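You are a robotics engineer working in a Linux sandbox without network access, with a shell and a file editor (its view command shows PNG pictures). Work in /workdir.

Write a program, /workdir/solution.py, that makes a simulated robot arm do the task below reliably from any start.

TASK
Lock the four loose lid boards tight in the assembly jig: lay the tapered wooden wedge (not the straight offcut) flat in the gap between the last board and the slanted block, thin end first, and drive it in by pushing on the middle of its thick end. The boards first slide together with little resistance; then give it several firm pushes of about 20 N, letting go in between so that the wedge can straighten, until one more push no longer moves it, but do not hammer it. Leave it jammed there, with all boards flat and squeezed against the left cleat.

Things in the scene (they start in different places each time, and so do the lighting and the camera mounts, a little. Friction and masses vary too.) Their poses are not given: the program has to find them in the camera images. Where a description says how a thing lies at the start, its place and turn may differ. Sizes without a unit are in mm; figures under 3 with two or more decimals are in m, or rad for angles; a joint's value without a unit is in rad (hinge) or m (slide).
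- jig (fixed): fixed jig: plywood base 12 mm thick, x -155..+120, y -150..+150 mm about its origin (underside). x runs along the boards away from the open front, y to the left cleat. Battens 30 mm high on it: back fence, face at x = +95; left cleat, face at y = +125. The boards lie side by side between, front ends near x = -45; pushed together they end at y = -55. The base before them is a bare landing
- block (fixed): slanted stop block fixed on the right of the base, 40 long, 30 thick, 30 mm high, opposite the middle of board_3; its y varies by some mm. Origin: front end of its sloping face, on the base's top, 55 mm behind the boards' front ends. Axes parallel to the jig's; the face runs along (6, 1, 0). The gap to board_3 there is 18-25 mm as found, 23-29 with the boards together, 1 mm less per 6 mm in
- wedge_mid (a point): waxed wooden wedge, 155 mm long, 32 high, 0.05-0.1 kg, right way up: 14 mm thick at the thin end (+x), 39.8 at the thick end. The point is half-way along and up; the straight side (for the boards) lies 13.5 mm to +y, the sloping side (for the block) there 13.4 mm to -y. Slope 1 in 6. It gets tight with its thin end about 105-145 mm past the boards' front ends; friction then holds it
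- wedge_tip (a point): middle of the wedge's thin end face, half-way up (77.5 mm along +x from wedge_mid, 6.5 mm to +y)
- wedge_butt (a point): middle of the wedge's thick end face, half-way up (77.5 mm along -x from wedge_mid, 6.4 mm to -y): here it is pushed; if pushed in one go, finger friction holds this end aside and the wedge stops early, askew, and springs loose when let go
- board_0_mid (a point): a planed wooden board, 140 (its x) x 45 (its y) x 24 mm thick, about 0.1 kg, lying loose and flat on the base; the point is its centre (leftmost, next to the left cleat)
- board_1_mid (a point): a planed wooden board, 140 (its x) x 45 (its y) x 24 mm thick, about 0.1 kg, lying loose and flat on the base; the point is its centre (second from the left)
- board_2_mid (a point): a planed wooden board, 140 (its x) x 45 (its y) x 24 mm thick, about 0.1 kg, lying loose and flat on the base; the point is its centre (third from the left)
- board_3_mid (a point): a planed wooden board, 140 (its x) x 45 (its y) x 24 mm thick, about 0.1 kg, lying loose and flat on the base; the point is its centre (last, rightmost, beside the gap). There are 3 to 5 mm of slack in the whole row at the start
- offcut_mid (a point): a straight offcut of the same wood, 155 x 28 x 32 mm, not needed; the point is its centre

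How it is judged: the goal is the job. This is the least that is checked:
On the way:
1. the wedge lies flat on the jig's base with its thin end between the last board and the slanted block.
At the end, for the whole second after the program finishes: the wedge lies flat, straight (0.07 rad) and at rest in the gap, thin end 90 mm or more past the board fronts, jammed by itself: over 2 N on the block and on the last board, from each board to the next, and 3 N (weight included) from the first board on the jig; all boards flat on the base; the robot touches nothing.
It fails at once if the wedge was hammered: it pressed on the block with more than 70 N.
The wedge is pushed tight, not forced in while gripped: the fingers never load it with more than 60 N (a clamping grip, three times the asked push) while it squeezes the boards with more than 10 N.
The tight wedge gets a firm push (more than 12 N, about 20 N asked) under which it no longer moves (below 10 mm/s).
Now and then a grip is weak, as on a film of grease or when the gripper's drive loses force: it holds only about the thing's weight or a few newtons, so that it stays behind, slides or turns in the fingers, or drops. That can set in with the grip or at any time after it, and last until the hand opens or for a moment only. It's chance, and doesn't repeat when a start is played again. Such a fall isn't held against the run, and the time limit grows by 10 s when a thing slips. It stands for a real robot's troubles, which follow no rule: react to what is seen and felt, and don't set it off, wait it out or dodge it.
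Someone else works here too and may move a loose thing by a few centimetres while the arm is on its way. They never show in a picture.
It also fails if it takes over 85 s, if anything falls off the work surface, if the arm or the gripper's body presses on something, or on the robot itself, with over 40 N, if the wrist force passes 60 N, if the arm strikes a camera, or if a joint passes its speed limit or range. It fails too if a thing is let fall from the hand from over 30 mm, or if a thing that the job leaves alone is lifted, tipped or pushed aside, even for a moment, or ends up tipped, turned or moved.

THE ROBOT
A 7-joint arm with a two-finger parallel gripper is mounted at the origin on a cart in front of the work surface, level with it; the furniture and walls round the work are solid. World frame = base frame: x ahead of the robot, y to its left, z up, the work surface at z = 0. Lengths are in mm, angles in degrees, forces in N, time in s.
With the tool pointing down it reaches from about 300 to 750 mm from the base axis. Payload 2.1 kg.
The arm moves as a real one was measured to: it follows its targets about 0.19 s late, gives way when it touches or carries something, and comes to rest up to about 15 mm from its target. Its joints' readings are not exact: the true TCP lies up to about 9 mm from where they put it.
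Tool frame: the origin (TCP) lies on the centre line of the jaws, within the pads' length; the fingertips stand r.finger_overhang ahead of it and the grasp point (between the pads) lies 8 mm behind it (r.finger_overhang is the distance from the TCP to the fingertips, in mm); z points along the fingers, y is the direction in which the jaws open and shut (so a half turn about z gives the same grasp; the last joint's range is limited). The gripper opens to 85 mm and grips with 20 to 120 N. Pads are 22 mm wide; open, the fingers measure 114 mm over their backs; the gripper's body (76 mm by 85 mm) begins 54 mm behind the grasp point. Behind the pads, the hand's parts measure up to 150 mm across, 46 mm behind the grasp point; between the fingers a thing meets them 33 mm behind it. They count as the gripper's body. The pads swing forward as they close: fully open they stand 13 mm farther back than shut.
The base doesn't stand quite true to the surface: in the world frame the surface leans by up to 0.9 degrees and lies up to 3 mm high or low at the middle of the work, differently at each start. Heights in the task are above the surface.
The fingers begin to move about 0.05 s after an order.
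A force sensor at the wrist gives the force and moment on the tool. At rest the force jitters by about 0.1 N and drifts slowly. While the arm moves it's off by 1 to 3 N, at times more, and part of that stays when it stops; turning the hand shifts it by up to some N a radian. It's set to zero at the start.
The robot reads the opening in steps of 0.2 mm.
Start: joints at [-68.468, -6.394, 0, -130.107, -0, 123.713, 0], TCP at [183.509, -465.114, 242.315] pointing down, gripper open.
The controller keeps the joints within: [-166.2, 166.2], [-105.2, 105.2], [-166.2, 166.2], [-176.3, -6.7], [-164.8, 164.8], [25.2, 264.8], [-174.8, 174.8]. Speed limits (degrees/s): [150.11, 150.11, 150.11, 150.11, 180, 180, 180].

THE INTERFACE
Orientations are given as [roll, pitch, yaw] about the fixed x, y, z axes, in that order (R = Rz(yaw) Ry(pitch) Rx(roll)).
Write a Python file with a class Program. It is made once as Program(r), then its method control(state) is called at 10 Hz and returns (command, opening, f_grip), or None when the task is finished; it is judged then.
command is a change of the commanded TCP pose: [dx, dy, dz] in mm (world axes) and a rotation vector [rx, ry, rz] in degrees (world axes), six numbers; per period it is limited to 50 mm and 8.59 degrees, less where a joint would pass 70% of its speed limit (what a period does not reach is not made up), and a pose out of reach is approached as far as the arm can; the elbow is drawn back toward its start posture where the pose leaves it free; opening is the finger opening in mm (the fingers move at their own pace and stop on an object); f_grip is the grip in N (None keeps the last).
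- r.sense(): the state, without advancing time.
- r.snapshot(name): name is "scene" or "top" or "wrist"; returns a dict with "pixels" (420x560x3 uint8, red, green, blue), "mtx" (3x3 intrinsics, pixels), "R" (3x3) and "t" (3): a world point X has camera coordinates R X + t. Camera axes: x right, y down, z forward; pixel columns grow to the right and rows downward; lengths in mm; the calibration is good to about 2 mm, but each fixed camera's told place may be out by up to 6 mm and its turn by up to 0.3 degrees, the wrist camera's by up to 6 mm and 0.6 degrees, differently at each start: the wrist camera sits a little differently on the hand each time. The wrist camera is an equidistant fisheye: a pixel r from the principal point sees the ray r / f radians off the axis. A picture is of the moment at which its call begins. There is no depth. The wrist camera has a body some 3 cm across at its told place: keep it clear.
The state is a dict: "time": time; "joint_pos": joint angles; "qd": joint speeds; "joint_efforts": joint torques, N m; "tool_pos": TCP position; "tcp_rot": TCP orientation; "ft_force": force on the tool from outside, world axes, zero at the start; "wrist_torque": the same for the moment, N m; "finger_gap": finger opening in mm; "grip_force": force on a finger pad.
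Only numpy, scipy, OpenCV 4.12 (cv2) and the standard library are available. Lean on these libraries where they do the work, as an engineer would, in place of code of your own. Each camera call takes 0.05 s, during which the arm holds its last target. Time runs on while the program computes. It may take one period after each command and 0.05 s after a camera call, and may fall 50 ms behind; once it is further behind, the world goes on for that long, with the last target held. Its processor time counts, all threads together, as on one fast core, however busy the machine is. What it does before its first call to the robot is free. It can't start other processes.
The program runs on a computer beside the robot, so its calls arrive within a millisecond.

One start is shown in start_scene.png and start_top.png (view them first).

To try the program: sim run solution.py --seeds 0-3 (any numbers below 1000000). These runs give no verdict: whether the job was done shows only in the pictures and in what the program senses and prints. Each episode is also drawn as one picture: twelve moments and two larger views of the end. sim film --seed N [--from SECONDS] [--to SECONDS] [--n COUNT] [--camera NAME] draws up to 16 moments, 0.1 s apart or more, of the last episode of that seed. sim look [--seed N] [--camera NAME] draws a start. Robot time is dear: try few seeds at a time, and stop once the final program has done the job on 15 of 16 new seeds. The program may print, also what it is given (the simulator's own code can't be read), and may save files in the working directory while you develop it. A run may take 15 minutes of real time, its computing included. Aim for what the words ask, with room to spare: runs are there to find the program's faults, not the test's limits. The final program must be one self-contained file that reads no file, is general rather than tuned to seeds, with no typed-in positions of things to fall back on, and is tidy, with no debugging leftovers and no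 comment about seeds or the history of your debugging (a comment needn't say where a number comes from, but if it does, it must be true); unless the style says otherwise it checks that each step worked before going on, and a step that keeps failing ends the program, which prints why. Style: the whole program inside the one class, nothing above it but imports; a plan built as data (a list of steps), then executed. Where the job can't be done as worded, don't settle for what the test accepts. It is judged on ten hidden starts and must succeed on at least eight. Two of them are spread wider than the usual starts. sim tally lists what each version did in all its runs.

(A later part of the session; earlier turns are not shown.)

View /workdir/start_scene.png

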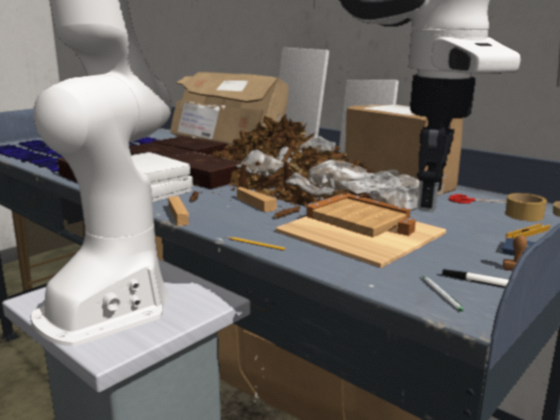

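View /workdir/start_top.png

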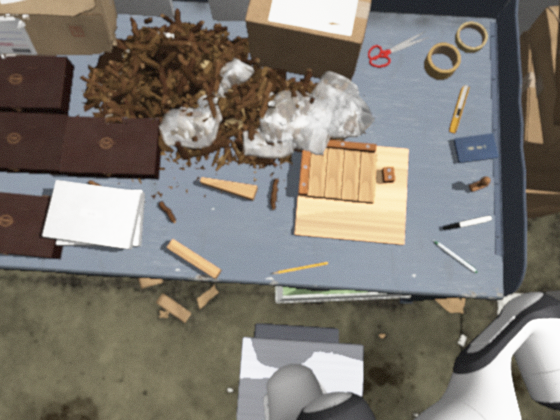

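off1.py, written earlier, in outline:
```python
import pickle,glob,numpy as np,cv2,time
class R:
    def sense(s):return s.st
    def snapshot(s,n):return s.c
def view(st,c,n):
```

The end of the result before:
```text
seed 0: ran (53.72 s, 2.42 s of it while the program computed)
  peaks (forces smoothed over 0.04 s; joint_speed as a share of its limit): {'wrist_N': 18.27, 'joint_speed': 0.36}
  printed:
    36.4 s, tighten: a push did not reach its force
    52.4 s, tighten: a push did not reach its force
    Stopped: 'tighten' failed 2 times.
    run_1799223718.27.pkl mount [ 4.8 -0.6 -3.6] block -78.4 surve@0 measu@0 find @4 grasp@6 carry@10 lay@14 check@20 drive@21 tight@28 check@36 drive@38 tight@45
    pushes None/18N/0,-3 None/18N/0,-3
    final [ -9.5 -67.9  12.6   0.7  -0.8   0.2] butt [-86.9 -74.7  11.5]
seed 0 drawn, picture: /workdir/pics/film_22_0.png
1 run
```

```bash
cd /workdir; cat > tl.py <<'E'
import sys
from off1 import *
np.set_printoptions(precision=1,suppress=True,linewidth=200)
f=sys.argv[1];f=sorted(glob.glob('d/run*'))[int(f)] if len(f)<4 else glob.glob(f'd/run*{f}*')[0]
L=pickle.load(open(f,'rb'));a,b=map(float,sys.argv[2:4]);k=int(sys.argv[4]) if len(sys.argv)>4 else 1
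for st,w,tr,cur,J,op in L['ticks'][::k]:
    if a<=st['time']<=b:
        H=P.frame(*st['tool_pos'],*st['tcp_rot']);e=np.r_[st['tool_pos'],st['tcp_rot']]-w;e[3:]=P.wrap(e[3:])
        print(f"{st['time']:.1f} {cur[:5]}",P.seen_from(J,H)[:3],'e',e,'tr',tr,'F',st['ft_force']@J[:3,:3],round(st['finger_gap'],1),round(st['grip_force']))
E
python3 tl.py -1 6 21 2;python3 tl.py -1 21 33 1
```

View /workdir/pics/film_22_0.png

```text
6.0 find  [-34.6 482.1 146.1] e [-5.2  1.5  0.4 -0.3  0.1  0.3] tr [ 6.2 -0.9  1.  -0.4  1.4  1.4] F [-0.5 -0.6  0.2] 85.1 0
6.2 grasp [-26.1 479.6 143.9] e [ 4.7  1.   2.9 -0.8  0.5  0.8] tr [ 5.8 -0.7  1.6 -0.1  1.2  1.1] F [-1.1 -1.5  0.1] 85.1 0
7.1 grasp [-22.7 478.1 144. ] e [16.6 13.9 25.9 -0.9  0.6  1.1] tr [3.8 0.3 1.8 0.2 0.9 0.9] F [-0.8 -0.9  0.7] 65.8 0
7.3 grasp [-27.5 470.  131.4] e [21.3 24.1 40.9 -0.1  1.3  1.1] tr [2.4 0.5 1.2 0.3 0.7 0.8] F [-0.9 -1.2  0.3] 50.1 0
7.5 grasp [-35.3 453.8 100.8] e [17.  17.4 24.2  0.3  1.4  0.8] tr [0.8 0.1 0.8 0.2 0.3 0.7] F [-1.3 -0.6  0.1] 50.1 0
7.7 grasp [-43.5 438.5  74.3] e [ 7.2  2.8 -2.1  0.6  1.3  0.4] tr [-1.2 -0.3  2.   0.  -0.2  0.6] F [-1.8 -1.7 -0.9] 50.1 0
7.9 grasp [-46.4 434.6  66.9] e [ 3.9 -0.8 -9.5  0.6  0.7  0.2] tr [-3.1 -0.1  5.  -0.2 -0.6  0.5] F [-0.7 -1.1 -0.2] 50.1 0
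8.1 grasp [-48.2 435.7  71.9] e [ 2.2  0.5 -4.5  0.3  0.2  0.1] tr [-4.3 -0.1  7.5 -0.4 -0.7  0.5] F [-0.8 -0.7 -0.1] 50.1 0
8.3 grasp [-50.8 435.7  77.8] e [ 0.2  0.7 11.7 -0.1 -0.   0. ] tr [-4.5 -1.   7.6 -0.4 -0.7  0.4] F [-0.8 -1.8  0.4] 50.1 0
8.5 grasp [-52.2 434.2  75.4] e [-0.7 -1.  23.3 -0.2 -0.1 -0.1] tr [-4.1 -1.   6.1 -0.4 -0.7  0.4] F [-0.8 -0.6 -0.1] 50.1 0
8.7 grasp [-55.6 431.2  66.2] e [-3.6 -4.  27.9 -0.3 -0.  -0.1] tr [-3.  -0.2  3.7 -0.2 -0.7  0.4] F [-0.2 -1.2  0.8] 50.1 0
8.9 grasp [-57.7 431.2  51.4] e [-5.  -4.2 23.5 -0.1 -0.  -0.1] tr [-1.4  0.9  1.2  0.  -0.7  0.5] F [-1.4 -1.5  0.7] 50.1 0
9.1 grasp [-59.9 431.4  34.5] e [-7.2 -4.1  6.5  0.2  0.  -0. ] tr [ 1.   2.8 -0.6 -0.  -0.7  0.5] F [-0.6 -1.4  0.3] 50.1 0
9.3 grasp [-60.  431.8  26.7] e [-7.1 -3.8 -1.2  0.3  0.1 -0. ] tr [ 4.   4.5 -0.5 -0.3 -0.7  0.5] F [-0.7 -1.3 -0.3] 50.1 0
9.5 grasp [-56.4 434.7  27.9] e [-3.3 -1.3 -0.   0.  -0.2 -0. ] tr [ 5.2  5.1 -0.3 -0.3 -0.7  0.5] F [-0.8 -1.1 -0.2] 50.1 0
9.8 grasp [-53.7 437.1  29.2] e [-0.2  0.9  1.2 -0.3 -0.4  0. ] tr [ 5.2  5.1 -0.3 -0.3 -0.7  0.5] F [-4.9 -4.3 15.5] 29.8 29
10.0 grasp [-53.  437.5  29.4] e [ 0.5  1.1  1.4 -0.3 -0.4 -0. ] tr [ 5.2  5.1 -0.3 -0.3 -0.7  0.5] F [-1.6 -1.6  1.5] 29.6 28
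10.2 grasp [-52.9 437.5  29.4] e [ 0.6  1.1  1.4 -0.3 -0.4 -0. ] tr [ 5.2  5.1 -0.3 -0.3 -0.7  0.5] F [-1.4 -1.6  1.6] 29.6 28
10.4 carry [-52.7 437.5  29.4] e [  0.5   0.7 -15.9  -0.2  -0.3  -0. ] tr [ 4.4  3.6 -1.8  0.1 -0.3  0.5] F [-1.2 -1.7  1.3] 29.6 28
10.6 carry [-51.  438.5  30.8] e [  2.    0.9 -37.7  -0.   -0.3   0. ] tr [ 4.   2.8 -1.1  0.4 -0.2  0.5] F [-0.5 -1.7 -1.2] 29.6 28
10.8 carry [-46.2 440.6  43.6] e [  6.9   2.5 -30.7  -0.1  -0.7   0. ] tr [ 2.5  2.1  1.9  0.5 -0.   0.5] F [-0.8 -2.3 -1.7] 29.6 28
11.0 carry [-44.5 441.   64.6] e [ 8.5  3.  -9.7 -0.1 -0.8 -0. ] tr [-0.5  1.   4.9  0.6  0.3  0.5] F [-0.4 -1.9  0.3] 29.6 28
11.3 carry [-45.8 440.6  72.2] e [16.6 18.8 -2.4  0.  -0.4  4.8] tr [-3.2 -0.7  6.2  0.6  0.6  0.5] F [-1.1 -1.  -0.5] 29.6 28
11.5 carry [-50.5 431.9  69.6] e [33.  47.8 -5.6  0.6  0.4 14.4] tr [-4.6 -1.4  7.   0.5  0.6  0.4] F [-0.2 -0.4 -2.7] 29.6 28
11.7 carry [-62.5 400.9  68.8] e [42.8 60.9 -6.8  1.   1.7 19.3] tr [-5.8 -1.9  7.9  0.4  0.4  0.1] F [-0.6 -1.4  0.4] 29.6 28
11.9 carry [-79.5 354.2  70.6] e [45.6 58.9 -5.2  0.5  2.1 20. ] tr [-7.4 -2.2  8.6  0.4  0.2 -0.2] F [-2.  -2.5 -1.4] 29.6 28
12.1 carry [-101.8  305.2   73. ] e [39.8 50.1 -2.9 -0.1  2.  18.2] tr [-8.8 -2.1  8.9  0.4 -0.  -0.6] F [-0.3 -0.2 -1.4] 29.6 28
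12.3 carry [-126.   261.6   74.8] e [20.1 25.6 -1.  -0.3  1.6 10.3] tr [-9.7 -1.8  9.1  0.6 -0.3 -0.9] F [-1.5  0.2 -1.1] 29.6 28
12.5 carry [-144.6  236.1   76.8] e [ 0.7 20.5  1.   0.1  1.2  2.1] tr [-9.2 -1.4  8.9  0.6 -0.6 -1.3] F [-2.3 -0.5 -0.2] 29.6 28
12.7 carry [-151.2  224.2   78.2] e [-2.3 51.3  1.9  0.5  0.8 -0.4] tr [-7.5 -1.4  8.3  0.5 -0.8 -1.3] F [-1.4  0.1 -0.9] 29.6 28
12.9 carry [-149.6  195.6   77.1] e [ 1.7 70.5  0.6  0.4  0.5 -1.8] tr [-6.4 -2.2  8.   0.4 -0.9 -1.1] F [-1.5  1.1 -0.7] 29.6 28
13.1 carry [-146.4  144.7   76. ] e [ 4.5 67.3 -0.4  0.2  0.4 -2.1] tr [-5.9 -2.8  8.   0.4 -1.  -0.7] F [ 0.4  0.1 -0.8] 29.6 28
13.3 carry [-145.8   91.9   76.7] e [ 4.5 62.6  0.3  0.1  0.3 -1.8] tr [-5.4 -2.7  7.8  0.4 -1.  -0.5] F [-1.6  0.5 -2.2] 29.6 28
13.5 carry [-147.7   43.1   77.3] e [ 2.6 62.3  0.9 -0.2  0.2 -1.2] tr [-4.8 -2.3  7.6  0.4 -1.2 -0.2] F [-1.7  0.2  0. ] 29.6 28
13.7 carry [-152.    -2.6   78.5] e [-2.1 59.3  2.2  0.  -0.1 -0.9] tr [-3.5 -2.3  7.2  0.4 -1.2 -0.1] F [-0.3  0.  -0.6] 29.6 28
13.9 carry [-152.1  -46.9   83. ] e [-5.3 33.3  7.   0.1 -1.1 -0.7] tr [-1.9 -2.7  6.   0.4 -1.   0. ] F [-1.9 -1.  -1. ] 29.6 28
14.1 carry [-150.8  -77.6   83.3] e [-7.7  2.6  7.7 -0.2 -1.5 -0.6] tr [-1.9 -2.7  6.   0.4 -1.   0. ] F [-0.6 -0.6  0.5] 29.6 28
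14.3 carry [-149.3  -84.8   80.6] e [-7.1 -4.7  5.1 -0.4 -1.3 -0.5] tr [-1.9 -2.7  6.   0.4 -1.   0. ] F [-0.8 -0.8 -0.9] 29.6 28
14.6 lay [-147.7  -84.4   78.5] e [-19.4  -0.1   3.8  -0.2  -1.4  -0.2] tr [ 0.3 -1.9  4.4  0.5 -0.5  0.1] F [-1.1 -0.5 -0.8] 29.6 28
14.8 lay [-140.9  -83.8   79.6] e [-32.1   1.1   4.6  -0.3  -1.6   0.1] tr [ 1.7 -1.1  3.2  0.8 -0.2  0.1] F [-1.3 -0.6  0.2] 29.6 28
15.0 lay [-122.3  -82.2   80.5] e [-28.1   1.6   5.3  -0.2  -1.3   0.7] tr [ 3.4 -1.1  1.8  0.9  0.1 -0.1] F [-1.6 -0.  -0.7] 29.6 28
15.2 lay [-102.1  -80.9   78.8] e [-7.7  0.6  3.7 -0.1 -0.8  0.9] tr [ 5.  -1.2  0.4  0.9  0.4 -0.4] F [-0.5  0.2 -0.4] 29.6 28
15.4 lay [-91.4 -79.6  73.7] e [ 2.2 -0.3  6.3  0.  -0.3  0.5] tr [ 4.9 -1.1  0.3  0.9  0.6 -0.7] F [-0.4 -0.2 -0.7] 29.6 28
15.6 lay [-91.6 -80.1  69.9] e [ 2.2 -0.3 12.8  0.2 -0.   0.2] tr [ 4.2 -0.2  0.8  0.9  0.6 -0.8] F [ 0.  -0.2 -0.3] 29.6 28
15.8 lay [-95.2 -79.   62.1] e [-1.   1.5 15.3  0.6  0.7  0. ] tr [ 4.4 -0.3  0.5  0.7  0.5 -0.8] F [-0.6 -0.2 -0.6] 29.6 28
16.0 lay [-97.5 -78.1  52.6] e [-2.9  2.9 13.5  0.8  1.2 -0.1] tr [ 5.3 -1.  -0.1  0.3  0.1 -0.8] F [-0.7 -0.8 -0.5] 29.6 28
16.2 lay [-97.  -78.7  42.4] e [-2.5  2.1  3.3  0.6  1.  -0.1] tr [ 6.3 -1.8 -0.7  0.1 -0.3 -0.7] F [-0.5 -0.5 -1.1] 29.6 28
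16.5 lay [-95.1 -80.1  36.9] e [-2.6 -1.5 -2.2  0.5  0.6 -0.3] tr [ 6.9 -2.5 -0.2 -0.2 -0.6 -0.6] F [-1.  -0.3 -0.9] 29.6 28
16.7 lay [-92.8 -79.2  37.3] e [-2.6 -4.7 -1.7  0.4  0.2 -0.4] tr [ 6.8 -3.4  0.5 -0.4 -0.7 -0.5] F [-1.1 -0.2 -0.5] 29.6 28
16.9 lay [-90.4 -75.7  37.7] e [-0.4 -2.5 -1.3  0.3 -0.  -0.3] tr [ 6.4 -3.4  1.1 -0.7 -0.7 -0.3] F [-0.7 -0.4 -0.6] 29.6 28
17.1 lay [-88.9 -73.2  37.9] e [-3.3  0.4 -1.2 -0.  -0.1 -0.1] tr [ 5.9 -3.3  2.6 -0.7 -0.7 -0.2] F [-0.9 -0.5 -0.4] 29.6 28
17.3 lay [-87.3 -73.4  38.8] e [-8.3  0.8 -0.3 -0.2 -0.2 -0. ] tr [ 5.6 -3.2  2.8 -0.7 -0.6 -0.2] F [-1.4 -0.4 -1. ] 29.6 28
17.5 lay [-81.4 -73.5  41.6] e [-8.9  0.8  2.5 -0.3 -0.6  0. ] tr [ 5.6 -3.1  2.2 -0.6 -0.5 -0.2] F [-1.1  0.1 -1.5] 29.6 28
17.7 lay [-74.1 -73.6  42.1] e [-8.2  0.5  3.  -0.5 -1.   0. ] tr [ 5.5 -3.   1.1 -0.4 -0.1 -0.2] F [-1.7 -0.6 -0.8] 29.6 28
17.9 lay [-66.7 -73.8  40.4] e [-2.5 -0.3  1.3 -0.5 -1.2  0. ] tr [ 5.  -2.7  0.4 -0.1  0.4 -0.2] F [-1.  -0.2 -0.5] 29.6 28
18.1 lay [-62.4 -73.8  38.5] e [ 1.8 -0.9 -0.5 -0.3 -0.8  0. ] tr [ 5.  -2.7  0.4 -0.1  0.4 -0.2] F [-0.9 -0.6 -0.9] 29.6 28
18.3 lay [-61.1 -74.   37.8] e [ 3.1 -1.2  1.9 -0.2 -0.6  0. ] tr [ 3.8 -1.7  0.9  0.   0.7 -0.2] F [-0.8 -0.5 -0.6] 29.6 28
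18.5 lay [-61.7 -73.8  36.8] e [ 2.5 -1.   4.  -0.1 -0.4  0. ] tr [ 2.7 -0.8  1.1  0.1  0.8 -0.2] F [-0.9 -0.9 -0.5] 29.6 28
18.7 lay [-63.  -73.2  34.3] e [ 1.4 -0.2  4.7 -0.1 -0.2 -0. ] tr [ 2.1 -0.6  1.   0.1  0.9 -0.2] F [-0.8 -0.6 -0.6] 29.6 28
18.9 lay [-64.4 -72.5  31.3] e [-0.   0.6  4.8  0.   0.1 -0. ] tr [ 2.  -0.8  0.8  0.1  0.9 -0.2] F [-0.1 -0.8  1.1] 29.6 28
19.1 lay [-64.4 -72.5  31. ] e [ 0.1  0.6  7.7  0.1  0.1 -0. ] tr [ 1.9 -1.  -0.7  0.1  0.9 -0.2] F [-0.7 -0.8  2.4] 29.6 28
19.3 lay [-64.1 -72.6  30.5] e [ 0.2 -0.1 -0.2  0.1  0.1 -0. ] tr [ 1.9 -1.  -0.7  0.1  0.9 -0.2] F [-2.3  0.1  5.4] 29.6 28
19.5 lay [-64.1 -72.1  30.2] e [ 0.2  0.4 -0.6  0.1  0.2  0. ] tr [ 1.9 -1.  -0.7  0.1  0.9 -0.2] F [-0.7 -0.5  0.1] 49.3 0
19.7 lay [-64.  -71.6  30.1] e [ 0.4  0.8 -0.6  0.1  0.2  0.1] tr [ 1.9 -1.  -0.7  0.1  0.9 -0.2] F [-0.8 -0.3  0.2] 50.1 0
19.9 check [-64.  -71.7  30.1] e [  0.4   0.7 -15.2   0.1   0.2   0.1] tr [ 1.8 -2.3  0.5  0.   0.6 -0.2] F [-0.8 -0.3  0.2] 50.1 0
20.1 check [-61.9 -73.1  32.1] e [  2.3  -0.9 -37.5   0.   -0.1   0. ] tr [ 1.4 -2.2  1.5  0.   0.5 -0.2] F [-0.7 -0.7 -0.5] 50.1 0
20.3 check [-58.4 -75.   48.6] e [  0.2  -2.5 -29.8   0.   -0.3   0.6] tr [ 0.3 -1.6  4.3  0.   0.6 -0.3] F [-0.4 -0.3 -0.7] 50.1 0
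20.5 check [-56.4 -75.   70.9] e [-24.2  -0.2 -27.4  -0.1  -1.    2.9] tr [-1.5 -0.7  6.3 -0.   0.7 -0.2] F [-1.6 -1.2  0.4] 70.2 0
20.7 check [-45.9 -73.5  89.2] e [-29.4   1.7 -21.    0.2  -0.9   2.7] tr [-1.4 -0.5  6.5 -0.1  0.7 -0.3] F [-1.9 -0.6 -2.2] 85.1 0
20.9 check [-26.3 -72.5 112.8] e [-9.9  0.7  2.8  0.4 -0.8  0.8] tr [ 0.5 -0.6  5.4 -0.2  1.1 -0.4] F [-0.9 -1.1 -0. ] 85.1 0
21.0 check [-20.5 -72.2 118.9] e [-4.2  0.4  8.9  0.4 -0.8  0.3] tr [ 1.4 -0.7  3.9 -0.4  1.3 -0.4] F [-0.7 -0.2  0.8] 85.1 0
21.1 check [-18.5 -72.3 119.4] e [-2.2  0.1  9.4  0.3 -0.6  0.1] tr [ 1.9 -0.7  2.4 -0.6  1.5 -0.5] F [-0.5 -0.   0.7] 85.1 0
21.2 drive [-18.4 -68.6 117.6] e [ 4.2 -0.5  8.2  0.2  0.3 -0.1] tr [ 2.2 -0.6  0.9 -0.6  1.5 -0.4] F [-0.  -0.5  0.3] 85.1 0
21.4 drive [-17.7 -68.7 112.8] e [16.7 -1.3  6.2  0.1  1.7 -0.2] tr [ 2.4 -0.6  0.6 -0.6  1.5 -0.4] F [-0.8 -0.2  0.2] 79.5 0
21.5 drive [-18.5 -68.5 110.5] e [33.6 -1.8  8.   0.1  3.4 -0.2] tr [ 2.4 -0.5  0.5 -0.6  1.4 -0.3] F [-0.4 -0.7  0.3] 65.8 0
21.6 drive [-21.4 -67.8 107.4] e [48.5 -1.7  9.   0.1  5.1 -0.2] tr [ 1.9 -0.6  0.7 -0.6  1.3 -0.1] F [-0.4  0.5  0.5] 51.1 0
21.7 drive [-27.3 -68.4 101.3] e [60.4 -2.4  7.  -0.   5.9 -0.4] tr [ 0.8 -0.5  1.  -0.6  1.1 -0.1] F [-0.   0.3  0.5] 35.6 0
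21.8 drive [-39.5 -70.6  93.9] e [65.7 -4.1  3.6 -0.3  6.3 -0.6] tr [-0.7 -0.4  1.7 -0.6  0.9 -0. ] F [ 0.2  1.2 -0.2] 19.7 0
21.9 drive [-56.7 -74.2  87.5] e [66.  -6.6  1.4 -0.6  6.5 -0.5] tr [-2.2  0.   2.6 -0.6  0.7  0. ] F [ 0.  -0.6  0.3] 4.1 0
22.0 drive [-76.2 -77.3  83.2] e [64.  -8.3  1.1 -0.6  6.6 -0.5] tr [-3.6  0.6  3.5 -0.5  0.5  0.1] F [-1.1 -0.5  0.4] 0.0 0
22.1 drive [-96.5 -79.5  80.3] e [55.3 -8.6  0.9 -0.5  5.9 -0.5] tr [-4.8  1.2  4.3 -0.5  0.3  0.2] F [-0.3 -1.2  0.9] 0.0 0
22.2 drive [-117.   -80.8   78.1] e [40.7 -7.8 -0.1 -0.2  4.7 -0.5] tr [-5.9  1.8  5.  -0.4  0.   0.4] F [-0.9 -0.3 -0.9] 0.0 0
22.3 drive [-136.5  -80.9   76.1] e [21.4 -5.6 -2.2 -0.   3.2 -0.5] tr [-6.8  2.4  5.7 -0.4 -0.2  0.5] F [-1.9 -0.6  0.4] 0.0 0
22.4 drive [-151.9  -80.1   75.1] e [ 6.2 -3.  -3.4  0.1  2.1 -0.3] tr [-7.2  2.9  6.4 -0.4 -0.5  0.5] F [-2.   0.7 -0.2] 0.0 0
22.5 drive [-161.1  -78.7   75.5] e [-2.8 -0.5  0.   0.1  1.5 -0.2] tr [-6.5  3.1  7.1 -0.5 -0.8  0.6] F [-2.  -0.5 -0.5] 0.0 0
22.6 drive [-164.3  -77.1   77.2] e [-5.8  1.5  7.7  0.1  1.  -0. ] tr [-5.4  2.8  7.3 -0.5 -1.   0.6] F [-1.6 -0.1  0.3] 0.0 0
22.7 drive [-164.2  -75.8   78.6] e [-5.6  2.9 15.   0.1  0.5  0.1] tr [-4.5  2.4  7.2 -0.5 -1.1  0.6] F [-0.9 -0.5  0.2] 0.0 0
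22.8 drive [-163.7  -74.9   78.5] e [-5.   3.8 20.9  0.1 -0.   0.1] tr [-3.8  1.8  6.  -0.5 -1.1  0.5] F [-0.8 -0.5  0. ] 0.0 0
22.9 drive [-163.7  -74.2   77. ] e [-4.9  4.6 25.4  0.1 -0.4  0.2] tr [-3.1  1.2  4.6 -0.5 -1.   0.5] F [-0.5  0.3  0.2] 0.0 0
23.0 drive [-163.7  -73.6   73. ] e [-4.9  5.2 27.4  0.1 -0.7  0.2] tr [-1.9  0.4  3.1 -0.5 -0.9  0.5] F [-1.6 -0.4 -0.1] 0.0 0
23.1 drive [-164.7  -73.2   66.5] e [-5.8  5.7 26.9  0.  -0.7  0.2] tr [-1.  -0.4  1.6 -0.5 -0.7  0.3] F [-1.4 -0.6  0.9] 0.0 0
23.2 drive [-166.4  -73.1   58.5] e [-7.4  6.  21.9 -0.1 -0.5  0.2] tr [ 0.1 -1.3  0.3 -0.5 -0.6  0.2] F [-2.   0.2 -0.4] 0.0 0
23.3 drive [-167.1  -73.3   50.6] e [-8.1  5.7 14.  -0.1 -0.3  0.2] tr [ 1.4 -2.2 -0.8 -0.5 -0.6  0.1] F [-1.2 -0.3 -0.1] 0.0 0
23.4 drive [-166.5  -74.    43.5] e [-7.6  4.9  6.9 -0.2 -0.   0.1] tr [ 2.9 -3.1 -1.7 -0.5 -0.6  0.1] F [-0.7  0.  -0.2] 0.0 0
23.5 drive [-165.1  -74.9   38.4] e [-6.3  3.8  1.8 -0.1  0.1 -0. ] tr [ 4.3 -4.  -2.1 -0.4 -0.6  0.1] F [-0.8 -0.6 -0.5] 0.0 0
23.6 drive [-163.2  -75.9   35.6] e [-4.5  2.5 -0.9 -0.1  0.2 -0.1] tr [ 5.3 -4.5 -1.9 -0.4 -0.7  0.2] F [-0.3 -0.1 -0.4] 0.0 0
23.7 drive [-161.   -76.9   34.7] e [-2.5  1.2 -1.8  0.   0.1 -0.2] tr [ 5.8 -4.8 -1.5 -0.4 -0.7  0.2] F [-1.7 -0.4 -0.2] 0.0 0
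23.8 drive [-159.   -77.7   34.8] e [-4.   0.3 -1.7  0.   0.  -0.3] tr [ 6.  -4.8 -0.7 -0.4 -0.7  0.3] F [-0.7  0.1  0.3] 0.0 0
23.9 drive [-157.6  -78.3   35.3] e [-5.9 -0.3 -1.2  0.1 -0.1 -0.4] tr [ 5.8 -4.7 -0.4 -0.4 -0.7  0.4] F [-0.8 -0.2  0. ] 0.0 0
24.0 drive [-156.   -78.8   36.1] e [-7.7 -0.8 -0.4 -0.  -0.3 -0.3] tr [ 5.6 -4.5 -0.4 -0.4 -0.6  0.4] F [-0.6 -0.6 -0.3] 0.0 0
24.1 drive [-153.2  -79.2   37.1] e [-8.4 -1.4  0.6 -0.2 -0.4  0.2] tr [ 5.5 -4.2 -0.5 -0.4 -0.5  0.4] F [-1.1  0.4 -1. ] 0.0 0
24.2 drive [-150.1  -79.4   37.8] e [-8.6 -1.9  1.3 -0.3 -0.6  0.5] tr [ 5.4 -3.8 -0.7 -0.4 -0.4  0.3] F [-0.8 -0.3  0.1] 0.0 0
24.3 drive [-146.8  -79.5   38.1] e [-8.7 -2.3  1.6 -0.4 -0.7  0.6] tr [ 5.4 -3.3 -1.  -0.3 -0.3  0.2] F [-0.6 -0.3  0.3] 0.0 0
24.4 drive [-143.5  -79.6   38. ] e [-8.7 -2.6  1.5 -0.5 -0.7  0.6] tr [ 5.3 -2.8 -1.8 -0.2 -0.2 -0. ] F [-1.1  0.1 -0.1] 0.0 0
24.5 drive [-140.2  -79.5   37.7] e [-8.8 -2.7  1.2 -0.5 -0.8  0.5] tr [ 5.3 -2.3 -2.  -0.1 -0.1 -0.1] F [-1.6 -0.7  0.4] 0.0 0
24.6 drive [-137.   -78.8   37.2] e [-8.8 -2.4  0.7 -0.5 -0.8  0.4] tr [ 5.3 -1.8 -2.1  0.1  0.1 -0.2] F [-1.  -0.4  0.3] 0.0 0
24.7 drive [-133.6  -78.1   36.6] e [-8.7 -1.9  0.1 -0.5 -0.8  0.2] tr [ 5.2 -1.5 -2.1  0.3  0.4 -0.2] F [-1.5 -0.2  0.4] 0.0 0
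24.8 drive [-130.3  -76.9   36.1] e [-8.6 -1.  -0.4 -0.4 -0.8  0.1] tr [ 5.1 -1.2 -2.1  0.4  0.5 -0.3] F [-1.7 -0.6  0.1] 0.0 0
24.9 drive [-127.1  -76.    35.7] e [-6.7 -0.3 -0.8 -0.2 -0.6  0.1] tr [ 5.1 -1.1 -1.9  0.4  0.6 -0.3] F [-1.5 -0.1  0.1] 0.0 0
25.0 drive [-123.8  -75.7   35.7] e [-4.8 -0.2 -0.8 -0.  -0.4  0. ] tr [ 5.  -0.5 -1.3  0.4  0.7 -0.3] F [-1.3 -0.7 -0.2] 0.0 0
25.1 drive [-121.   -75.6   35.7] e [-3.3 -0.3 -0.8  0.1 -0.3 -0. ] tr [ 4.9 -0.3 -0.6  0.4  0.7 -0.3] F [-0.8 -0.5 -0.2] 0.0 0
25.2 drive [-119.   -75.4   35.7] e [-2.7 -0.2 -0.8  0.1 -0.2 -0.1] tr [ 4.7  0.3  0.   0.4  0.8 -0.3] F [-1.3 -0.8 -0.1] 0.0 0
25.3 drive [-117.5  -75.1   35.9] e [-2.6  0.1 -0.6  0.2 -0.1 -0.1] tr [ 4.5  0.4  0.1  0.4  0.8 -0.2] F [-1.2 -0.7 -0. ] 0.0 0
25.4 drive [-116.3  -74.6   36.3] e [-2.7  0.6 -0.2  0.2 -0.1 -0.1] tr [ 4.3  0.3  0.2  0.2  0.8 -0.2] F [-1.5 -0.5 -0.2] 0.0 0
25.5 drive [-115.3  -74.2   36.7] e [-3.   1.1  0.2  0.2 -0.  -0.1] tr [ 4.2  0.2  0.1  0.   0.8 -0.2] F [-1.1 -0.3 -0.5] 0.0 0
25.6 drive [-114.2  -74.    37. ] e [-3.3  1.3  0.5  0.1  0.  -0. ] tr [ 4.1 -0.5  0.   0.   0.8 -0.2] F [-1.1 -0.5 -0.4] 0.0 0
25.7 drive [-113.3  -74.    37.1] e [-3.7  1.3  0.6 -0.   0.  -0. ] tr [ 4.1 -0.6 -0.1  0.   0.8 -0.2] F [-1.7 -0.4 -0.1] 0.0 0
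25.8 drive [-112.2  -74.1   37.1] e [-4.   1.3  0.6 -0.1  0.  -0. ] tr [ 4.1 -0.8 -0.2  0.   0.8 -0.2] F [-1.7 -0.1  0.2] 0.0 0
25.9 drive [-111.   -74.3   37. ] e [-4.2  1.1  0.5 -0.1  0.  -0. ] tr [ 4.2 -0.9 -0.3  0.1  0.8 -0.2] F [-1.6 -0.3 -0. ] 0.0 0
26.0 drive [-109.7  -74.3   37. ] e [-4.3  1.1  0.5 -0.1  0.1 -0. ] tr [ 4.4 -1.1 -0.4  0.1  0.8 -0.2] F [-2.4 -0.2  0.7] 0.0 1
26.1 drive [-108.5  -74.3   37. ] e [-4.5  1.1  0.5 -0.1  0.1  0. ] tr [ 4.5 -1.2 -0.5  0.1  0.8 -0.2] F [-2.  -0.4  0.5] 0.0 1
26.2 drive [-107.3  -74.4   37. ] e [-4.7  1.1  0.5 -0.1  0.1  0. ] tr [ 4.7 -1.3 -0.6  0.1  0.7 -0.2] F [-2.  -0.1  0.1] 0.0 1
26.3 drive [-105.9  -74.5   36.9] e [-4.6  0.9  0.4 -0.1  0.1  0. ] tr [ 4.9 -1.4 -0.7  0.1  0.7 -0.2] F [-2.3 -0.2  0.4] 0.0 1
26.4 drive [-104.5  -74.6   36.9] e [-4.6  0.8  0.4 -0.1  0.1  0. ] tr [ 5.1 -1.5 -0.8  0.2  0.7 -0.2] F [-2.2 -0.5  0.9] 0.0 1
26.5 drive [-103.9  -74.5   36.8] e [-5.4  1.1  0.3 -0.   0.2  0. ] tr [ 5.4 -2.1 -0.9  0.2  0.7 -0.2] F [-3.7 -0.3  1.6] 0.0 1
26.6 drive [-103.3  -74.3   36.8] e [-6.2  1.3  0.3  0.   0.2  0. ] tr [ 5.9 -2.8 -0.9  0.2  0.6 -0.2] F [-4.1 -0.3  1.6] 0.0 2
26.7 drive [-102.8  -74.2   36.8] e [-7.   1.6  0.3  0.1  0.3  0. ] tr [ 6.6 -3.5 -1.   0.2  0.6 -0.2] F [-5.   0.2  2.2] 0.0 2
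26.8 drive [-102.1  -74.    36.8] e [-7.7  1.9  0.3  0.1  0.4  0. ] tr [ 7.4 -3.8 -1.   0.1  0.5 -0.2] F [-5.9  0.   2.6] -0.0 2
26.9 drive [-101.7  -73.9   36.8] e [0.  0.  0.  0.2 0.5 0. ] tr [ 7.4 -3.8 -1.   0.1  0.5 -0.2] F [-7.5 -0.   4. ] -0.0 3
27.0 drive [-101.7  -73.9   36.8] e [ 1.3  0.1  0.1  0.2  0.6 -0. ] tr [ 7.4 -3.8 -1.   0.1  0.5 -0.2] F [-7.5 -0.1  3.8] -0.0 3
27.1 drive [-101.8  -74.    36.8] e [ 3.8  0.2  0.2  0.2  0.6 -0. ] tr [ 7.4 -3.8 -1.   0.1  0.5 -0.2] F [-5.8  0.6  2.6] -0.0 3
27.2 drive [-101.9  -74.    36.6] e [ 4.9  0.3  0.1  0.2  0.6 -0. ] tr [ 7.4 -3.8 -1.   0.1  0.5 -0.2] F [-3.8  0.4  1.6] -0.0 1
27.3 drive [-102.2  -74.3   36.3] e [ 4.6  0.  -0.1  0.2  0.6 -0.1] tr [ 7.4 -3.8 -1.   0.1  0.5 -0.2] F [-0.7 -0.1 -0.3] 0.0 0
27.4 drive [-102.6  -75.2   36.1] e [ 4.2 -0.8 -0.3  0.2  0.7 -0.2] tr [ 6.7 -3.6 -1.  -0.   0.2 -0.2] F [-0.7 -0.1 -0.4] 0.0 0
27.5 drive [-102.9  -76.    36.1] e [ 3.8 -1.6 -0.3  0.2  0.7 -0.2] tr [ 5.9 -3.3 -0.9 -0.2 -0.  -0.1] F [-1.  -0.1  0. ] 0.0 0
27.6 drive [-103.   -76.4   36.1] e [ 3.6 -2.  -0.3  0.2  0.7 -0.3] tr [ 5.1 -2.9 -0.8 -0.4 -0.3  0.1] F [-0.8 -0.1  0. ] 0.0 0
27.7 drive [-102.9  -76.4   36.2] e [ 3.7 -1.9 -0.2  0.3  0.6 -0.3] tr [ 4.3 -1.9 -0.8 -0.6 -0.5  0.2] F [-1.  -0.1 -0.3] 0.0 0
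27.8 drive [-102.1  -76.3   36.5] e [ 4.4 -2.   0.1  0.2  0.5 -0.2] tr [ 3.3 -1.  -0.8 -0.6 -0.6  0.3] F [-1.3 -0.3 -0.1] 0.0 0
27.9 drive [-102.3  -76.2   36.3] e [ 4.3 -1.8 -0.1  0.1  0.3 -0.1] tr [ 2.3 -0.6 -0.8 -0.6 -0.6  0.3] F [-0.9 -0.6 -0. ] 0.0 0
28.0 drive [-102.7  -75.6   35.9] e [ 3.9 -1.1 -0.5 -0.   0.2 -0. ] tr [ 1.5 -0.4 -0.6 -0.6 -0.7  0.3] F [-0.8 -0.4 -0.2] 0.0 0
28.1 drive [-103.5  -74.7   35.3] e [ 3.3 -0.2 -1.1 -0.1  0.1  0.1] tr [ 0.7 -0.3 -0.4 -0.6 -0.7  0.3] F [-0.7 -0.2  0.3] 0.0 0
28.2 drive [-104.3  -74.2   34.8] e [ 2.6  0.4 -1.7 -0.1  0.   0.1] tr [ 0.2 -0.4 -0.  -0.6 -0.7  0.3] F [-0.7 -0.1 -0.2] 0.0 0
28.3 tight [-105.   -74.    34.4] e [ 0.3  0.8 -2.1 -0.1  0.   0.1] tr [-0.2 -0.5  0.4 -0.6 -0.7  0.3] F [-1.  -0.2 -0.2] 0.0 0
28.4 tight [-105.6  -74.2   34.1] e [-1.9  0.9 -2.4 -0.   0.   0. ] tr [-0.5 -0.6  0.9 -0.6 -0.7  0.3] F [-0.6 -0.2  0. ] 0.0 0
28.5 tight [-105.7  -74.6   34.1] e [-3.7  0.7 -2.4 -0.1  0.   0. ] tr [-0.6 -0.7  1.9 -0.6 -0.7  0.3] F [-0.8 -0.5 -0.1] 0.0 0
28.6 tight [-105.8  -74.8   34.1] e [-5.3  0.7 -2.4 -0.1  0.   0.1] tr [ 0.1 -0.7  2.8 -0.5 -0.7  0.2] F [-0.4 -0.3 -0.1] 0.0 0
28.7 tight [-105.7  -74.7   34.1] e [-6.9  1.  -2.4 -0.1  0.   0.3] tr [ 1.1 -0.8  3.8 -0.5 -0.7  0.2] F [-0.5 -0.3  0.2] 0.0 0
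28.8 tight [-105.4  -74.6   34.3] e [-8.1  1.3 -2.2 -0.2  0.   0.4] tr [ 1.8 -1.5  4.2 -0.5 -0.7  0.1] F [-1.1 -0.1 -0.2] 0.0 0
28.9 tight [-103.9  -74.9   35.2] e [-8.2  1.  -1.3 -0.3 -0.1  0.4] tr [ 2.6 -1.6  4.5 -0.4 -0.7 -0.1] F [-1.5 -0.7 -0.3] 0.0 0
29.0 tight [-101.7  -75.5   36.5] e [-7.8  0.3 -0.  -0.3 -0.3  0.4] tr [ 3.3 -1.5  4.5 -0.4 -0.6 -0.2] F [-4.   0.9  0.4] -0.0 2
29.1 tight [-101.7  -75.3   36.5] e [-9.3  0.7 -0.1 -0.3 -0.3  0.2] tr [ 4.7 -1.6  4.5 -0.2 -0.4 -0.2] F [-3.9 -0.2 -0.5] 0.0 2
29.2 tight [-101.5  -75.2   36.5] e [-10.7   1.    0.   -0.3  -0.3   0.1] tr [ 6.  -1.6  4.5  0.  -0.3 -0.2] F [-3.7 -0.4 -0.7] 0.0 2
29.3 tight [-101.1  -75.1   36.7] e [-11.8   1.2   0.4  -0.3  -0.2   0. ] tr [ 6.  -1.6  4.5  0.  -0.3 -0.2] F [-4.6 -0.2 -0.6] 0.0 2
29.4 tight [-100.1  -74.8   37. ] e [-12.4   1.6   0.8  -0.2  -0.1  -0. ] tr [ 6.  -1.6  4.5  0.  -0.3 -0.2] F [-5.4 -0.2 -0.4] 0.0 2
29.5 tight [-99.2 -74.5  37. ] e [-13.    1.9   1.   -0.    0.1  -0.1] tr [ 6.  -1.6  4.5  0.  -0.3 -0.2] F [-5.8  0.1 -0.5] 0.0 3
29.6 tight [-98.8 -74.3  36.6] e [-13.8   2.3   0.6   0.1   0.3  -0.1] tr [ 6.  -1.6  4.5  0.  -0.3 -0.2] F [-7.9 -1.3  0.7] 0.0 3
29.7 tight [-98.7 -74.3  36.4] e [-15.    2.6   0.5   0.1   0.4  -0.1] tr [ 6.  -1.6  4.5  0.  -0.3 -0.2] F [-8.5 -1.1  1.1] 0.0 4
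29.8 tight [-98.6 -74.3  36.5] e [-16.1   2.7   0.5   0.2   0.5  -0.2] tr [ 6.  -1.6  4.5  0.  -0.3 -0.2] F [-9.  -0.9  1.4] 0.0 4
29.9 tight [-98.6 -74.3  36.4] e [-17.2   2.9   0.4   0.2   0.6  -0.2] tr [ 6.  -1.6  4.5  0.  -0.3 -0.2] F [-9.5 -0.7  1.7] 0.0 4
30.0 tight [-98.6 -74.3  36.5] e [-18.3   3.    0.4   0.3   0.7  -0.2] tr [ 6.  -1.6  4.5  0.  -0.3 -0.2] F [-10.   -0.6   2.1] 0.0 5
30.1 tight [-98.5 -74.4  36.5] e [-19.3   3.2   0.3   0.3   0.8  -0.2] tr [ 6.  -1.6  4.5  0.  -0.3 -0.2] F [-10.5  -0.8   2.4] 0.0 5
30.2 tight [-98.5 -74.4  36.5] e [-20.2   3.3   0.1   0.3   0.9  -0.2] tr [ 6.  -1.6  4.5  0.  -0.3 -0.2] F [-10.9  -0.8   2.7] 0.0 5
30.3 tight [-98.5 -74.4  36.5] e [-21.2   3.5   0.    0.4   1.   -0.2] tr [ 6.  -1.6  4.5  0.  -0.3 -0.2] F [-11.4  -0.7   2.9] 0.0 5
30.4 tight [-98.4 -74.4  36.6] e [-22.    3.6  -0.1   0.4   1.1  -0.2] tr [ 6.  -1.6  4.5  0.  -0.3 -0.2] F [-11.8  -0.6   2.8] 0.0 6
30.5 tight [-98.4 -74.4  36.6] e [-22.9   3.7  -0.3   0.4   1.2  -0.2] tr [ 6.  -1.6  4.5  0.  -0.3 -0.2] F [-12.4  -0.7   3. ] -0.0 6
30.6 tight [-98.4 -74.5  36.6] e [-23.7   3.8  -0.4   0.5   1.3  -0.2] tr [ 6.  -1.6  4.5  0.  -0.3 -0.2] F [-12.6  -0.8   3.1] -0.0 6
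30.7 tight [-98.3 -74.5  36.6] e [-24.4   3.9  -0.6   0.5   1.4  -0.3] tr [ 6.  -1.6  4.5  0.  -0.3 -0.2] F [-13.1  -0.6   3.4] -0.0 6
30.8 tight [-98.3 -74.5  36.6] e [-25.1   4.   -0.8   0.5   1.5  -0.3] tr [ 6.  -1.6  4.5  0.  -0.3 -0.2] F [-13.5  -0.3   3.5] -0.0 6
30.9 tight [-98.3 -74.5  36.7] e [-25.8   4.1  -1.1   0.6   1.5  -0.3] tr [ 6.  -1.6  4.5  0.  -0.3 -0.2] F [-13.8  -0.5   3.6] -0.0 6
31.0 tight [-98.3 -74.5  36.7] e [-26.5   4.2  -1.3   0.6   1.6  -0.3] tr [ 6.  -1.6  4.5  0.  -0.3 -0.2] F [-14.2  -0.6   3.8] -0.0 7
31.1 tight [-98.2 -74.5  36.7] e [-27.1   4.3  -1.5   0.6   1.7  -0.3] tr [ 6.  -1.6  4.5  0.  -0.3 -0.2] F [-14.4  -0.6   3.8] -0.0 7
31.2 tight [-98.2 -74.5  36.7] e [-27.7   4.4  -1.7   0.6   1.8  -0.3] tr [ 6.  -1.6  4.5  0.  -0.3 -0.2] F [-14.6  -0.3   3.7] -0.0 7
31.3 tight [-98.2 -74.6  36.7] e [-28.3   4.4  -1.9   0.7   1.8  -0.3] tr [ 6.  -1.6  4.5  0.  -0.3 -0.2] F [-14.8  -0.3   3.5] -0.0 7
31.4 tight [-98.2 -74.6  36.8] e [-28.9   4.5  -2.1   0.7   1.9  -0.3] tr [ 6.  -1.6  4.5  0.  -0.3 -0.2] F [-15.   -0.5   3.6] -0.0 7
31.5 tight [-98.1 -74.6  36.8] e [-29.5   4.5  -2.4   0.7   2.   -0.3] tr [ 6.  -1.6  4.5  0.  -0.3 -0.2] F [-15.3  -0.4   3.9] -0.0 7
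31.6 tight [-98.1 -74.6  36.8] e [-30.    4.6  -2.6   0.7   2.   -0.3] tr [ 6.  -1.6  4.5  0.  -0.3 -0.2] F [-15.6  -0.5   3.8] -0.0 7
31.7 tight [-98.1 -74.6  36.8] e [-30.5   4.7  -2.9   0.7   2.1  -0.3] tr [ 6.  -1.6  4.5  0.  -0.3 -0.2] F [-15.7  -0.4   3.7] -0.0 7
31.8 tight [-98.1 -74.6  36.8] e [-31.    4.7  -3.1   0.8   2.2  -0.3] tr [ 6.  -1.6  4.5  0.  -0.3 -0.2] F [-15.9  -0.4   3.8] -0.0 8
31.9 tight [-98.  -74.6  36.8] e [-31.4   4.8  -3.3   0.8   2.2  -0.3] tr [ 6.  -1.6  4.5  0.  -0.3 -0.2] F [-16.1  -0.3   3.7] -0.0 8
32.0 tight [-98.  -74.6  36.9] e [-31.9   4.8  -3.5   0.8   2.3  -0.3] tr [ 6.  -1.6  4.5  0.  -0.3 -0.2] F [-16.3  -0.4   3.7] -0.0 8
32.1 tight [-98.  -74.7  36.9] e [-32.3   4.9  -3.8   0.8   2.4  -0.3] tr [ 6.  -1.6  4.5  0.  -0.3 -0.2] F [-16.4  -0.3   3.7] -0.0 8
32.2 tight [-98.  -74.7  36.9] e [-32.8   4.9  -4.    0.8   2.4  -0.3] tr [ 6.  -1.6  4.5  0.  -0.3 -0.2] F [-16.6  -0.4   3.7] -0.0 8
32.3 tight [-98.  -74.7  36.9] e [-33.2   5.   -4.2   0.9   2.5  -0.3] tr [ 6.  -1.6  4.5  0.  -0.3 -0.2] F [-16.8  -0.4   3.4] -0.0 8
32.4 tight [-98.  -74.7  36.9] e [-33.6   5.   -4.4   0.9   2.5  -0.3] tr [ 6.  -1.6  4.5  0.  -0.3 -0.2] F [-16.9  -0.4   3.4] -0.0 8
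32.5 tight [-98.  -74.7  36.9] e [-34.    5.1  -4.6   0.9   2.6  -0.3] tr [ 6.  -1.6  4.5  0.  -0.3 -0.2] F [-16.9  -0.3   3.6] -0.0 8
32.6 tight [-97.9 -74.7  36.9] e [-34.3   5.1  -4.8   0.9   2.6  -0.3] tr [ 6.  -1.6  4.5  0.  -0.3 -0.2] F [-17.2  -0.4   3.4] -0.0 8
32.7 tight [-97.9 -74.7  37. ] e [-34.7   5.2  -5.    0.9   2.7  -0.3] tr [ 6.  -1.6  4.5  0.  -0.3 -0.2] F [-17.3  -0.4   3.4] -0.0 8
32.8 tight [-97.9 -74.7  37. ] e [-35.    5.2  -5.2   0.9   2.7  -0.3] tr [ 6.  -1.6  4.5  0.  -0.3 -0.2] F [-17.4  -0.3   3.6] -0.0 8
32.9 tight [-97.9 -74.7  37. ] e [-35.4   5.2  -5.4   1.    2.7  -0.3] tr [ 6.  -1.6  4.5  0.  -0.3 -0.2] F [-17.5  -0.4   3.3] -0.0 8
33.0 tight [-97.9 -74.7  37. ] e [-35.7   5.3  -5.6   1.    2.8  -0.4] tr [ 6.  -1.6  4.5  0.  -0.3 -0.2] F [-17.8  -0.3   3.3] -0.0 8
```

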